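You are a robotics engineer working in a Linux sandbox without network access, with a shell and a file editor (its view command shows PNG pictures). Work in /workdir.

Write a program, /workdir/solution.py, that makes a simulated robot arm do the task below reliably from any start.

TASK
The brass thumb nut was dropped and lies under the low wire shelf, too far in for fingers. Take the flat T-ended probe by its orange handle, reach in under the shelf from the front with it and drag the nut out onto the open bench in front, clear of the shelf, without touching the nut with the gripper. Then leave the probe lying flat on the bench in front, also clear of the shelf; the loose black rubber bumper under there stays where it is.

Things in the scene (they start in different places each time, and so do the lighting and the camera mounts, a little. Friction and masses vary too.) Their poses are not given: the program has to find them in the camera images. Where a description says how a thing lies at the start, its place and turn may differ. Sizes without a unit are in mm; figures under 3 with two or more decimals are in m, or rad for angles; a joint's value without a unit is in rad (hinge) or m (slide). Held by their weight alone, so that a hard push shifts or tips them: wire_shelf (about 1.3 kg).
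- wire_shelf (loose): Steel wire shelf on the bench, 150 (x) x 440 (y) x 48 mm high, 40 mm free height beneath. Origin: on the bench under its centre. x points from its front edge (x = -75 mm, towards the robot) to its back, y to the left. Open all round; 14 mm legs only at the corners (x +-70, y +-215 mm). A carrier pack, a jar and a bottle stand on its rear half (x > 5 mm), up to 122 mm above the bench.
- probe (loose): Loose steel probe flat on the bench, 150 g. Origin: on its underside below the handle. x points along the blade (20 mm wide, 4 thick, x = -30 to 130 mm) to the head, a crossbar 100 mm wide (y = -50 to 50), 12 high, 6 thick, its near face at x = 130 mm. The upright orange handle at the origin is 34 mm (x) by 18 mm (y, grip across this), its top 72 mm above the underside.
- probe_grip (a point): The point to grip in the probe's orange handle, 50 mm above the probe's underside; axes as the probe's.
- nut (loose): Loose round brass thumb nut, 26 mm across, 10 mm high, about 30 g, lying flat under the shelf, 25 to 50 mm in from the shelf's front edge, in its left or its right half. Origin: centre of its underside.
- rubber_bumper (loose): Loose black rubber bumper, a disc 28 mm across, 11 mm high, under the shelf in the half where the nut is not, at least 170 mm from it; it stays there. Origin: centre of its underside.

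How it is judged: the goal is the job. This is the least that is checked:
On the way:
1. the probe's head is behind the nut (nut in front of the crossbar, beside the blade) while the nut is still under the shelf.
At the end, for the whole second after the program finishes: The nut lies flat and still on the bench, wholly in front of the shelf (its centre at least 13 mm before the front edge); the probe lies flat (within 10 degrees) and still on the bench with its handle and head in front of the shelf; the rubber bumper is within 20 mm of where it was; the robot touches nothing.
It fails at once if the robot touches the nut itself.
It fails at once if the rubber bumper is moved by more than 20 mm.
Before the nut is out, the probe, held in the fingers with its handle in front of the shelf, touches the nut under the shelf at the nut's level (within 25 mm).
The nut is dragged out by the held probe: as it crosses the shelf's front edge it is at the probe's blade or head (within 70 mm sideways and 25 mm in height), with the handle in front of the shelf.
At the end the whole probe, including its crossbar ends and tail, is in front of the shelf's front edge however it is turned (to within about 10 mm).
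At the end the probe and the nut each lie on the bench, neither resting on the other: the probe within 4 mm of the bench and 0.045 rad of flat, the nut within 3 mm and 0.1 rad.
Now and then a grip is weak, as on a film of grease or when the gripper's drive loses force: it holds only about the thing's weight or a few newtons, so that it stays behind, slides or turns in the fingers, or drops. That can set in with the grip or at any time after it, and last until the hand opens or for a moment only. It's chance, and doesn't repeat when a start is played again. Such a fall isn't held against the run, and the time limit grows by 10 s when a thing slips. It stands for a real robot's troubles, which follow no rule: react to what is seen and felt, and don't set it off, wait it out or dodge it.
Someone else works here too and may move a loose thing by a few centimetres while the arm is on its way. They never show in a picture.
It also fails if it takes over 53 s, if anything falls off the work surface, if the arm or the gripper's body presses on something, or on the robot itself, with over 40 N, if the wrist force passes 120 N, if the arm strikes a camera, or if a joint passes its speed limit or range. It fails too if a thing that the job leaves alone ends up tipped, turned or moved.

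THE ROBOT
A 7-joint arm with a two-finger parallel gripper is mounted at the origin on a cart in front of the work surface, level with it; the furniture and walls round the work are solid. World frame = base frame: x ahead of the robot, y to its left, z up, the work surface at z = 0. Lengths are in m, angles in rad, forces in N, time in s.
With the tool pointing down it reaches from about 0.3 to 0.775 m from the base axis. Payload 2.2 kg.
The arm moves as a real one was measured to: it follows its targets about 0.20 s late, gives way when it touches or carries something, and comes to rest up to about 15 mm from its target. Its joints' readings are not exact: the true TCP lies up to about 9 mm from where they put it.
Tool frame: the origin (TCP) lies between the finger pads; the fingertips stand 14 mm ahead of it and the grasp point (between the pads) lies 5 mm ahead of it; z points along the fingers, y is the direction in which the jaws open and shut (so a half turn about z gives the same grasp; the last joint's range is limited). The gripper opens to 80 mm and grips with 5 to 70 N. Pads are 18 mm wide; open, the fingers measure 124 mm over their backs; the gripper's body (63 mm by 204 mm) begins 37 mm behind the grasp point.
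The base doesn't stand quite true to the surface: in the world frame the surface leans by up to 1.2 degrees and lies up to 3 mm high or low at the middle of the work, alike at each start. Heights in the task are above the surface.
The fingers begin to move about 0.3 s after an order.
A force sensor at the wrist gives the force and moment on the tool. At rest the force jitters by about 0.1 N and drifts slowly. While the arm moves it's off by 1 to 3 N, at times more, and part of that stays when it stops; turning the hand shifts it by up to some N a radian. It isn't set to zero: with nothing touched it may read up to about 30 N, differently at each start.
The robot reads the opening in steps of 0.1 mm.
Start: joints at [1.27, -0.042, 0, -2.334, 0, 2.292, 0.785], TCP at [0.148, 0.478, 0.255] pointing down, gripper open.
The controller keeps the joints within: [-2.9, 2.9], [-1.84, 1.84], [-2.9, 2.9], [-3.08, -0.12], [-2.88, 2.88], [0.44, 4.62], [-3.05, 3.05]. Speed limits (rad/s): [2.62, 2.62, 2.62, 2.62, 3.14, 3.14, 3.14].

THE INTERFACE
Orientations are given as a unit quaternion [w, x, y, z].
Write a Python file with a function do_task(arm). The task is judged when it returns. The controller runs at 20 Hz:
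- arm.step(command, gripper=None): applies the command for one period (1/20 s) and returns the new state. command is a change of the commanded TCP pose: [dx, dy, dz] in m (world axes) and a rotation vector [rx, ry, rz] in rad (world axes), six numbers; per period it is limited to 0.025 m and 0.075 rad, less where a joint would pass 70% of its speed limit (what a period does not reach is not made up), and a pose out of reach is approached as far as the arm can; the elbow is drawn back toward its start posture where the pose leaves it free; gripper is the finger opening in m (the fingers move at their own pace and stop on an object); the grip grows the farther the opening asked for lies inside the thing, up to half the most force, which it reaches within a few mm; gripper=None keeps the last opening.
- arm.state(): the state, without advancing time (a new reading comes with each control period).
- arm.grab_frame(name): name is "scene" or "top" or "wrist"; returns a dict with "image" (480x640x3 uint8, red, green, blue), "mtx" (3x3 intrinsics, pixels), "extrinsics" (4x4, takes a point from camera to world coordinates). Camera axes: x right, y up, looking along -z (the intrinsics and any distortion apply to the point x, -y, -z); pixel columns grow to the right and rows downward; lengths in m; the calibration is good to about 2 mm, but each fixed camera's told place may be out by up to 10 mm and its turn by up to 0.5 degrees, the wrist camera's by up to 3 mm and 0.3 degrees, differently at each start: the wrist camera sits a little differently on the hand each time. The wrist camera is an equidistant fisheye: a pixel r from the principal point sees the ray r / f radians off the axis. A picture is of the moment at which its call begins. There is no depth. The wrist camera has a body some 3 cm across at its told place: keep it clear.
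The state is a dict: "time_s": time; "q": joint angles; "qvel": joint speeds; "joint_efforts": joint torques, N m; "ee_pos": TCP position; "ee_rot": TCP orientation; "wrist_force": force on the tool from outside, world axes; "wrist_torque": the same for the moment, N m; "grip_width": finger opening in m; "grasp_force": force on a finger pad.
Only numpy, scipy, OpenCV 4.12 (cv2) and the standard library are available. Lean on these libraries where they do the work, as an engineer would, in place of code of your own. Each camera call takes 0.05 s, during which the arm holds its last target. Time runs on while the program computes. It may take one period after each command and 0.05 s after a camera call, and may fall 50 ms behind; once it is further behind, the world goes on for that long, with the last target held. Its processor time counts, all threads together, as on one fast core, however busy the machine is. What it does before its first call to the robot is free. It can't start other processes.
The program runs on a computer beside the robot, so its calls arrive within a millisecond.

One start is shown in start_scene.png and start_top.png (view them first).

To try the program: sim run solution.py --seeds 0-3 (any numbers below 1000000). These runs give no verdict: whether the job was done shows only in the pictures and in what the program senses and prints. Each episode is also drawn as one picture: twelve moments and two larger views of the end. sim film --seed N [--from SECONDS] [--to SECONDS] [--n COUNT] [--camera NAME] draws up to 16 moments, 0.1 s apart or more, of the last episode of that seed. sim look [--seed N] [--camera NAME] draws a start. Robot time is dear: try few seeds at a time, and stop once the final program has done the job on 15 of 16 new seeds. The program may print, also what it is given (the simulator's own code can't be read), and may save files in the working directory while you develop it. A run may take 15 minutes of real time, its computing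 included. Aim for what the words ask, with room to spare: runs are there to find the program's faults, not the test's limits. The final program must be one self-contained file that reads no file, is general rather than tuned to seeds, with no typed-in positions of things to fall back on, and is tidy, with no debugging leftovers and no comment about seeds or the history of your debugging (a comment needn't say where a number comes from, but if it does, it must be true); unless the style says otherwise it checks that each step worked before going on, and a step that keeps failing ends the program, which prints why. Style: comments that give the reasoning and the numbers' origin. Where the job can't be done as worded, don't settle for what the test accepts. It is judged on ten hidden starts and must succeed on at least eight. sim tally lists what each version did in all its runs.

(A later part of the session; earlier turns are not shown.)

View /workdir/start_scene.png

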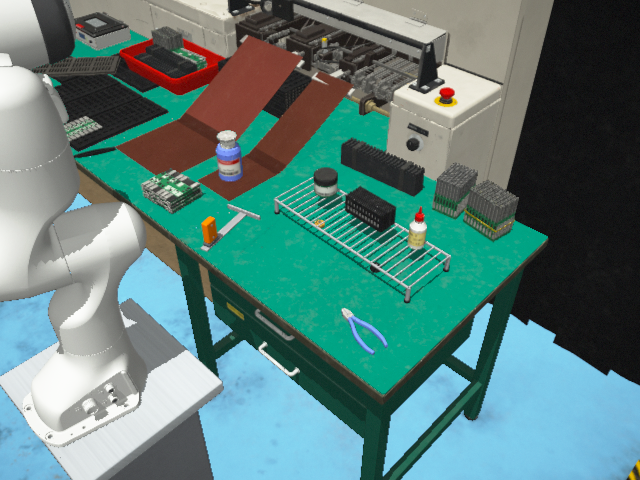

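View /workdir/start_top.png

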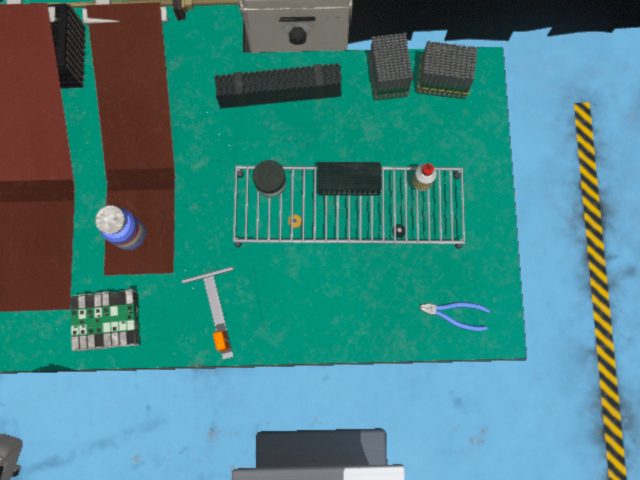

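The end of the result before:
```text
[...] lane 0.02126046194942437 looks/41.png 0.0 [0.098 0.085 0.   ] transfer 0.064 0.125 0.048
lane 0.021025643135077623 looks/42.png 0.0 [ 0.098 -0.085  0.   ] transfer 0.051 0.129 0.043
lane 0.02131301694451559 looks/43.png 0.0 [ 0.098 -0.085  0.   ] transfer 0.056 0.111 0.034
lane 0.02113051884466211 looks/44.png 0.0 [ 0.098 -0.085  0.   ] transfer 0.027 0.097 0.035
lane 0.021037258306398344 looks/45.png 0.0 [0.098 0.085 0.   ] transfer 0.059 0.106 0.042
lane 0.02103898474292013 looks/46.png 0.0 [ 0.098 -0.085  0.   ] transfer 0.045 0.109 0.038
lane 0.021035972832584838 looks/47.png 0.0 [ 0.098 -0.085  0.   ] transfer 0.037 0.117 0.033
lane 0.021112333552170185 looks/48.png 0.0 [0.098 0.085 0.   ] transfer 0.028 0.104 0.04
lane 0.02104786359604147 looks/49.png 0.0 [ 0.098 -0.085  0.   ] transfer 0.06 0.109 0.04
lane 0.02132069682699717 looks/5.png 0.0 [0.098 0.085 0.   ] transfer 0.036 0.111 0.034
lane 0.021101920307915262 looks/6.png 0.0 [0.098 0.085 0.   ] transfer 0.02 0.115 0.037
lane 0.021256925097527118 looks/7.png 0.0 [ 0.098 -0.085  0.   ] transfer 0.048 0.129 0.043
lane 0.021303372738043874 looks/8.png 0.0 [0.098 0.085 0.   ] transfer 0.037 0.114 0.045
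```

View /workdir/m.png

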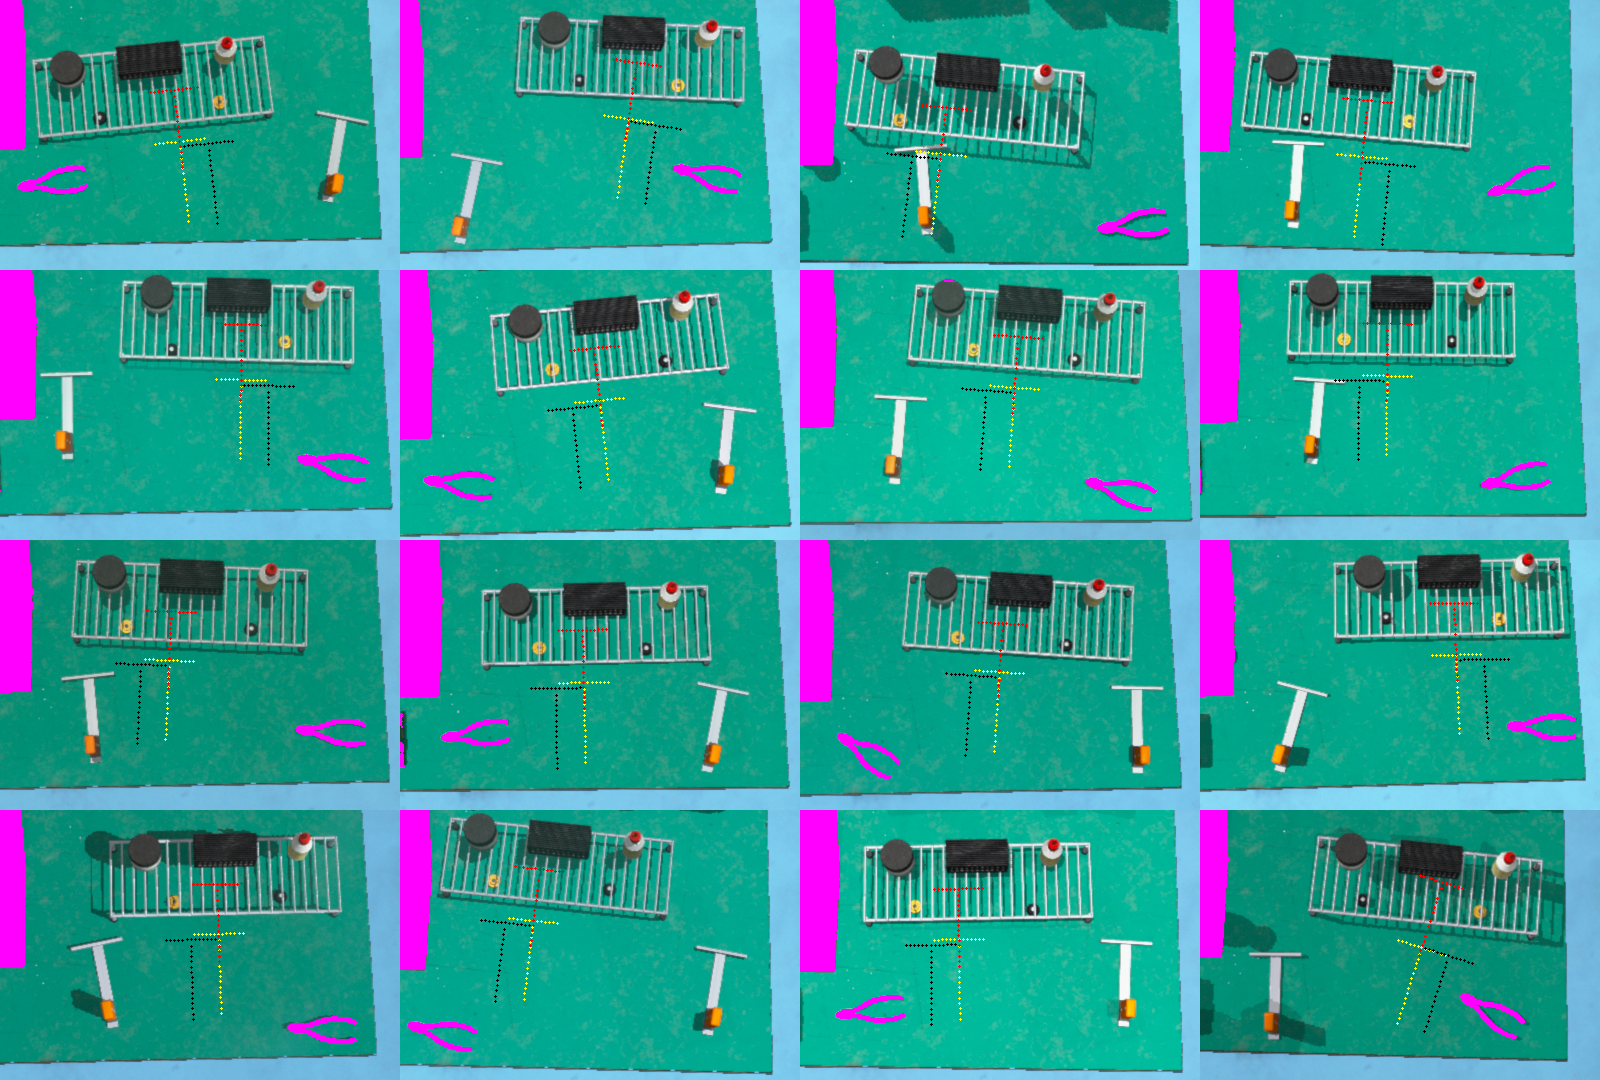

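```bash
cd /workdir; cat part1.py part2.py dbg.py > dev.py; sim run dev.py --seeds 0-1
```

```text
seed 0: ran (19.33 s, 0.13 s of it while the program computed)
  peaks (forces smoothed over 0.04 s; joint_speed as a share of its limit): {'wrist_N': 5.21, 'joint_speed': 0.21}
  printed:
    [2.51] move [ 0.5148  0.0562  0.15   -0.1279] err [  4.9484  -6.867    1.9162  16.7854  10.5456 -27.2701] steps over 2
    [2.51] inspect [ 0.4853  0.0559  0.007  -0.1068]
    [2.51] nut by wrist None was [0.6819 0.0135 0.    ]
    [4.11] move [ 0.4873  0.0557  0.107  -0.1068] err [ -3.2411  -1.6789   1.6682 -10.4169  -1.8699   9.8274] steps over 20
    [5.36] move [ 0.487   0.0565  0.062  -0.1056] err [ 2.2617  0.8954 -0.7534  0.3344  6.9221 -8.1873] steps over 11
    [6.16] grip [-0.003   0.     -0.0563] 0.017854 foot 0.1342502086366153
    [6.16] register [-0.    -0.002  0.   ]
    [6.16] lane 0.021038538617340955 [ 0.4675 -0.0617  0.007  -0.0564] [ 0.5775 -0.0679  0.007  -0.0564] [-0.0279  0.0955  0.    ] [ 0.7026 -0.0855  0.007  -0.0564]
    [6.71] slip 0.4 0.017854 34.83919680118561 -1.6
    [7.16] slip 0.4 0.017854 34.83932375907898 -1.1
    [7.16] move [ 0.4879  0.0555  0.0773 -0.0855] err [-3.1871 -0.0078  4.6032 -0.9157  3.047  -5.9871] steps over 10
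    [7.16] slip 0.4 0.017854 34.83932375907898 -1.1
    [7.66] slip 0.4 0.017854 34.83934164047241 -1.9
    [7.81] move [ 0.4757  0.0561  0.0773 -0.0855] err [-4.3066 -0.795   1.5328  0.1133 -9.3911 -0.2726] steps over 4
    [7.81] slip 0.4 0.017854 34.83930766582489 -2.0
    [8.26] slip 0.4 0.017854 34.83790576457977 -1.7
    [8.71] slip 0.4 0.017854 34.84030365943909 -0.5
    [8.71] move [ 0.4705 -0.0619  0.0773 -0.0564] err [ 0.7136  0.3003 -1.4231  2.9904 -8.3111 16.1628] steps over 2
    [8.71] slip 0.4 0.017854 34.84030365943909 -0.5
    [8.71] register [ 0.002 -0.002  0.   ]
    [8.71] lane 0.021038439716149163 [ 0.4695 -0.0637  0.007  -0.0564] [ 0.5795 -0.0699  0.007  -0.0564] [-0.0279  0.0955  0.    ] [ 0.7046 -0.0875  0.007  -0.0564]
    [9.31] slip 0.4 0.017854 34.839128851890564 -2.4
    [9.76] slip 0.4 0.017854 34.839200377464294 -1.3
    [10.21] slip 0.4 0.017854 34.83920395374298 -1.9
    [10.36] move [ 0.5824 -0.0701  0.0773 -0.0564] err [  2.3791  -0.0683   2.5045   0.3201   1.7866 -10.093 ] steps over 1
    [10.36] slip 0.4 0.017854 34.83921468257904 -1.9
    [11.56] slip 1.0 0.017854 34.892762303352356 3.6
    [11.56] touch [ 0.5796 -0.0694  0.0106 -0.0579] expected 0.006955804631236289
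    [11.56] nut by wrist [0.6774 0.0103 0.0106] was [0.6821 0.0094 0.007 ]
    [11.56] inside [0.093  0.0852 0.    ]
    [12.06] slip 1.0 0.017854 34.91789102554321 2.5
    [12.51] slip 1.4 0.017854 34.91439700126648 2.3
    [12.71] move [ 0.5857 -0.0154  0.0669 -0.0579] err [-1.8893  2.7124  0.9025 -5.6284 -3.3361 -0.2366] steps over 0
    [12.71] slip 1.4 0.017854 34.90805268287659 3.0
    [12.71] nut by wrist [0.6789 0.0125 0.0106] was [0.6774 0.0103 0.0106]
    [12.71] hooked [0.0924 0.0359 0.0009]
    [13.21] slip 1.4 0.017854 34.8850554227829 5.5
    [13.66] slip 1.0 0.017854 34.8755943775177 6.2
    [14.11] slip 1.0 0.017854 34.87960159778595 5.7
    [14.56] slip 1.4 0.017854 34.88346040248871 3.4
    [14.76] move [ 0.4654 -0.0111  0.0669 -0.0579] err [-0.1495  0.6076  3.062  -2.4017 -3.5987 -1.1139] steps over 0
    [14.76] slip 1.0 0.017854 34.88480865955353 3.0
    [15.21] slip 1.0 0.017854 34.87301051616669 2.2
    [15.66] slip 0.4 0.017854 34.84549283981323 0.1
    [15.86] move [ 0.4754 -0.0116  0.0669 -0.0579] err [ 3.9665 -0.441   2.5317 -2.3234  5.2816  0.5033] steps over 13
    [15.86] slip 0.4 0.017854 34.85420286655426 0.9
    [15.86] nut by wrist [0.5769 0.0195 0.0106] was [0.6789 0.0125 0.0106]
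    [17.46] move [ 0.4754 -0.0116  0.1206 -0.0579] err [-8.5711 -1.397   7.2507 -5.024   0.6127 -1.3367] steps over 3
    [17.91] move [ 0.4984 -0.0128  0.1606 -0.0583] err [ 5.4468 -2.7234  7.52   -4.086   0.0897 -2.4098] steps over 3
    [17.91] inspect [ 0.4719 -0.0141  0.0076 -0.0604]
    [17.91] nut by wrist [0.579  0.0179 0.0076] was [0.5769 0.0195 0.0106]
    [17.91] final nut depth -0.0563309934505674 probe -0.025273101653081123 [0.105  0.0384 0.    ]
    Done: the nut's centre is 56 mm and the probe 25 mm in front of the shelf.
    /workdir/d/r15749013.pkl
seed 1: ran (22.0 s)
  peaks (forces smoothed over 0.04 s; joint_speed as a share of its limit): {'wrist_N': 8.02, 'joint_speed': 0.37}
  printed:
    [3.45] move [ 0.4611 -0.3011  0.15   -0.2255] err [  2.1009  -8.7563   7.4471  37.1921 -23.0707 -30.5296] steps over 0
    [3.45] inspect [ 0.4423 -0.3128  0.011  -0.2078]
    [3.45] nut by wrist [ 0.5995 -0.111   0.011 ] was [ 0.5962 -0.09    0.    ]
    [4.15] move [ 0.4442 -0.3133  0.111  -0.2078] err [ -1.645    0.0431   0.7714 -10.9703 -21.9937  -3.0403] steps over 4
    [5.55] move [ 0.4441 -0.3127  0.066  -0.2105] err [ 0.7025 -0.7947  2.6809 -7.6258  8.5764 -3.8539] steps over 14
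    [6.35] grip [-0.0027  0.     -0.0522] 0.017854 foot -1.2402829304867282
    [6.35] register [ 0.01 -0.02  0.  ]
    [6.35] lane 0.021065015403528533 [ 0.3969 -0.043   0.011   0.0909] [ 0.4988 -0.0337  0.011   0.0909] [-0.0356 -0.123   0.    ] [0.6285 0.0163 0.011  0.0909]
    [6.90] slip 0.7 0.017854 34.52678918838501 -2.0
    [7.30] move [ 0.4446 -0.3136  0.0772 -0.2031] err [-1.9422  0.9527  5.0075  4.459   7.5909 -1.7369] steps over 9
    [7.30] slip 5.0 0.017854 34.526309967041016 -1.9
    [7.75] slip 2.0 0.017854 34.52715754508972 -0.6
    [7.90] move [ 0.4157 -0.3162  0.0772 -0.2031] err [ -2.3337   4.9374   1.8297  -7.0599 -14.0381  23.7653] steps over 4
    [7.90] slip 2.0 0.017854 34.52778518199921 -1.5
    [8.35] slip 0.7 0.017854 34.52803373336792 -1.5
    [8.80] slip 1.0 0.017854 34.52758491039276 -1.9
    [9.25] slip 0.9 0.017854 34.52669978141785 -0.7
    [9.70] slip 0.9 0.017854 34.52570021152496 -1.0
    [10.15] slip 0.9 0.017854 34.52678561210632 -1.4
    [10.60] slip 0.9 0.017854 34.52658176422119 -1.6
    [10.70] move [ 0.3996 -0.0427  0.0772  0.0909] err [ 2.3986  2.0791 -3.0717  4.5829  2.7202 -2.0713] steps over 18
    [10.70] slip 0.9 0.017854 34.526376128196716 -1.2
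    [10.70] register [0.004 0.008 0.   ]
    [10.70] lane 0.02105735070590112 [ 0.4009 -0.0353  0.011   0.091 ] [ 0.5025 -0.026   0.011   0.091 ] [-0.036  -0.1233  0.    ] [0.6325 0.0243 0.011  0.091 ]
    [11.25] slip 0.9 0.017854 34.526304602622986 -1.1
    [11.55] move [ 0.4036 -0.035   0.0772  0.091 ] err [ 3.8906 -1.0127 -2.6042  4.4816  3.4705 -7.6431] steps over 7
    [11.55] slip 0.9 0.017854 34.52656924724579 -1.1
    [11.55] register [-0. -0.  0.]
    [11.55] lane 0.02106386018447798 [ 0.4009 -0.0349  0.011   0.0908] [ 0.5028 -0.0256  0.011   0.0908] [-0.0357 -0.123   0.    ] [0.6325 0.0243 0.011  0.0908]
    [12.10] slip 0.9 0.017854 34.526556730270386 -2.8
    [12.55] slip 0.9 0.017854 34.52669978141785 -0.1
    [13.00] slip 0.9 0.017854 34.52671766281128 -0.8
    [13.10] move [ 0.5054 -0.0254  0.0772  0.0908] err [ 0.1683  0.5642  2.9367  0.845   0.3583 -1.0644] steps over 2
    [13.10] slip 0.9 0.017854 34.526606798172 -1.4
    [14.60] slip 1.0 0.017854 34.62551772594452 4.7
    [14.60] touch [ 0.5027 -0.0252  0.0074  0.0886] expected 0.010975637841779488
    [14.60] nut by wrist [ 0.6101 -0.104   0.0074] was [ 0.6081 -0.1014  0.011 ]
    [14.60] inside [ 0.1   -0.088  0.   ]
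    [15.10] slip 0.9 0.017854 34.54076707363129 1.2
    [15.55] slip 0.9 0.017854 34.4812273979187 2.8
    [15.80] move [ 0.5104 -0.0817  0.0597  0.0886] err [-0.8956 -2.3952 -0.8162  7.4688 15.4469  7.5785] steps over 1
    [15.80] slip 1.0 0.017854 34.48101818561554 3.1
    [15.80] nut by wrist [ 0.6082 -0.1029  0.0074] was [ 0.6101 -0.104   0.0074]
    [15.80] hooked [ 0.0973 -0.0313 -0.0008]
    [16.30] slip 1.0 0.017854 34.49193835258484 5.6
    [16.75] slip 1.0 0.017854 34.52196478843689 8.3
    [17.20] slip 0.9 0.017854 34.565616846084595 5.1
    [17.65] slip 6.0 0.017854 34.582951068878174 4.0
    [17.75] move [ 0.3984 -0.0893  0.0597  0.0886] err [ 0.5835 -0.9757  0.438   0.0494  4.4635 -0.5319] steps over 0
    [17.75] slip 0.9 0.017854 34.58351790904999 4.1
    [18.20] slip 0.9 0.017854 34.56397533416748 1.1
    [18.65] slip 9.0 0.017854 34.52654957771301 -0.3
    18.6 s: the probe slipped in the fingers.
    [20.20] move [ 0.4007 -0.0896  0.1174  0.0889] err [-7.8424  1.875   6.8492 -0.6593  0.3027 -1.8634] steps over 3
    [20.65] move [ 0.4279 -0.0872  0.1574  0.0889] err [10.0645  0.4624  6.3324  0.5873  3.0391 -8.7907] steps over 3
    [20.65] inspect [ 0.4008 -0.091   0.0067  0.0831]
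    [20.65] nut by wrist [ 0.5119 -0.1098  0.0067] was [ 0.6082 -0.1029  0.0074]
    Done: the nut's centre is 57 mm and the probe 30 mm in front of the shelf.
    /workdir/d/r15751902.pkl
seed 0 drawn, picture: /workdir/pics/film_6_0.png
seed 1 drawn, picture: /workdir/pics/film_6_1.png
2 run
```

View /workdir/pics/film_6_1.png

```bash
cd /workdir; cat > t3.py <<'E'
import pickle,sys
exec(open('part1.py').read())
L,F=pickle.load(open(sys.argv[1],'rb')); ts=[float(a) for a in sys.argv[2:]]
T=[]
for t in ts:
    tt,n,f=min((x for x in F if x[1]=='wrist'),key=lambda x:abs(x[0]-t)); v=View(f,True); I=f['image'].copy(); p=handle_pixels(v)
    if p is not None: cv2.polylines(I,[cv2.convexHull(p.astype(np.int32))],True,(255,0,255))
    T.append(I)
while len(T)%3: T.append(T[0]*0)
cv2.imwrite('m.png',np.vstack([np.hstack(T[i:i+3]) for i in range(0,len(T),3)])[...,::-1])
E
python3 t3.py d/r15751902.pkl 7.3 14.6 15.8 17.65 18.65 20.65
```

View /workdir/m.png

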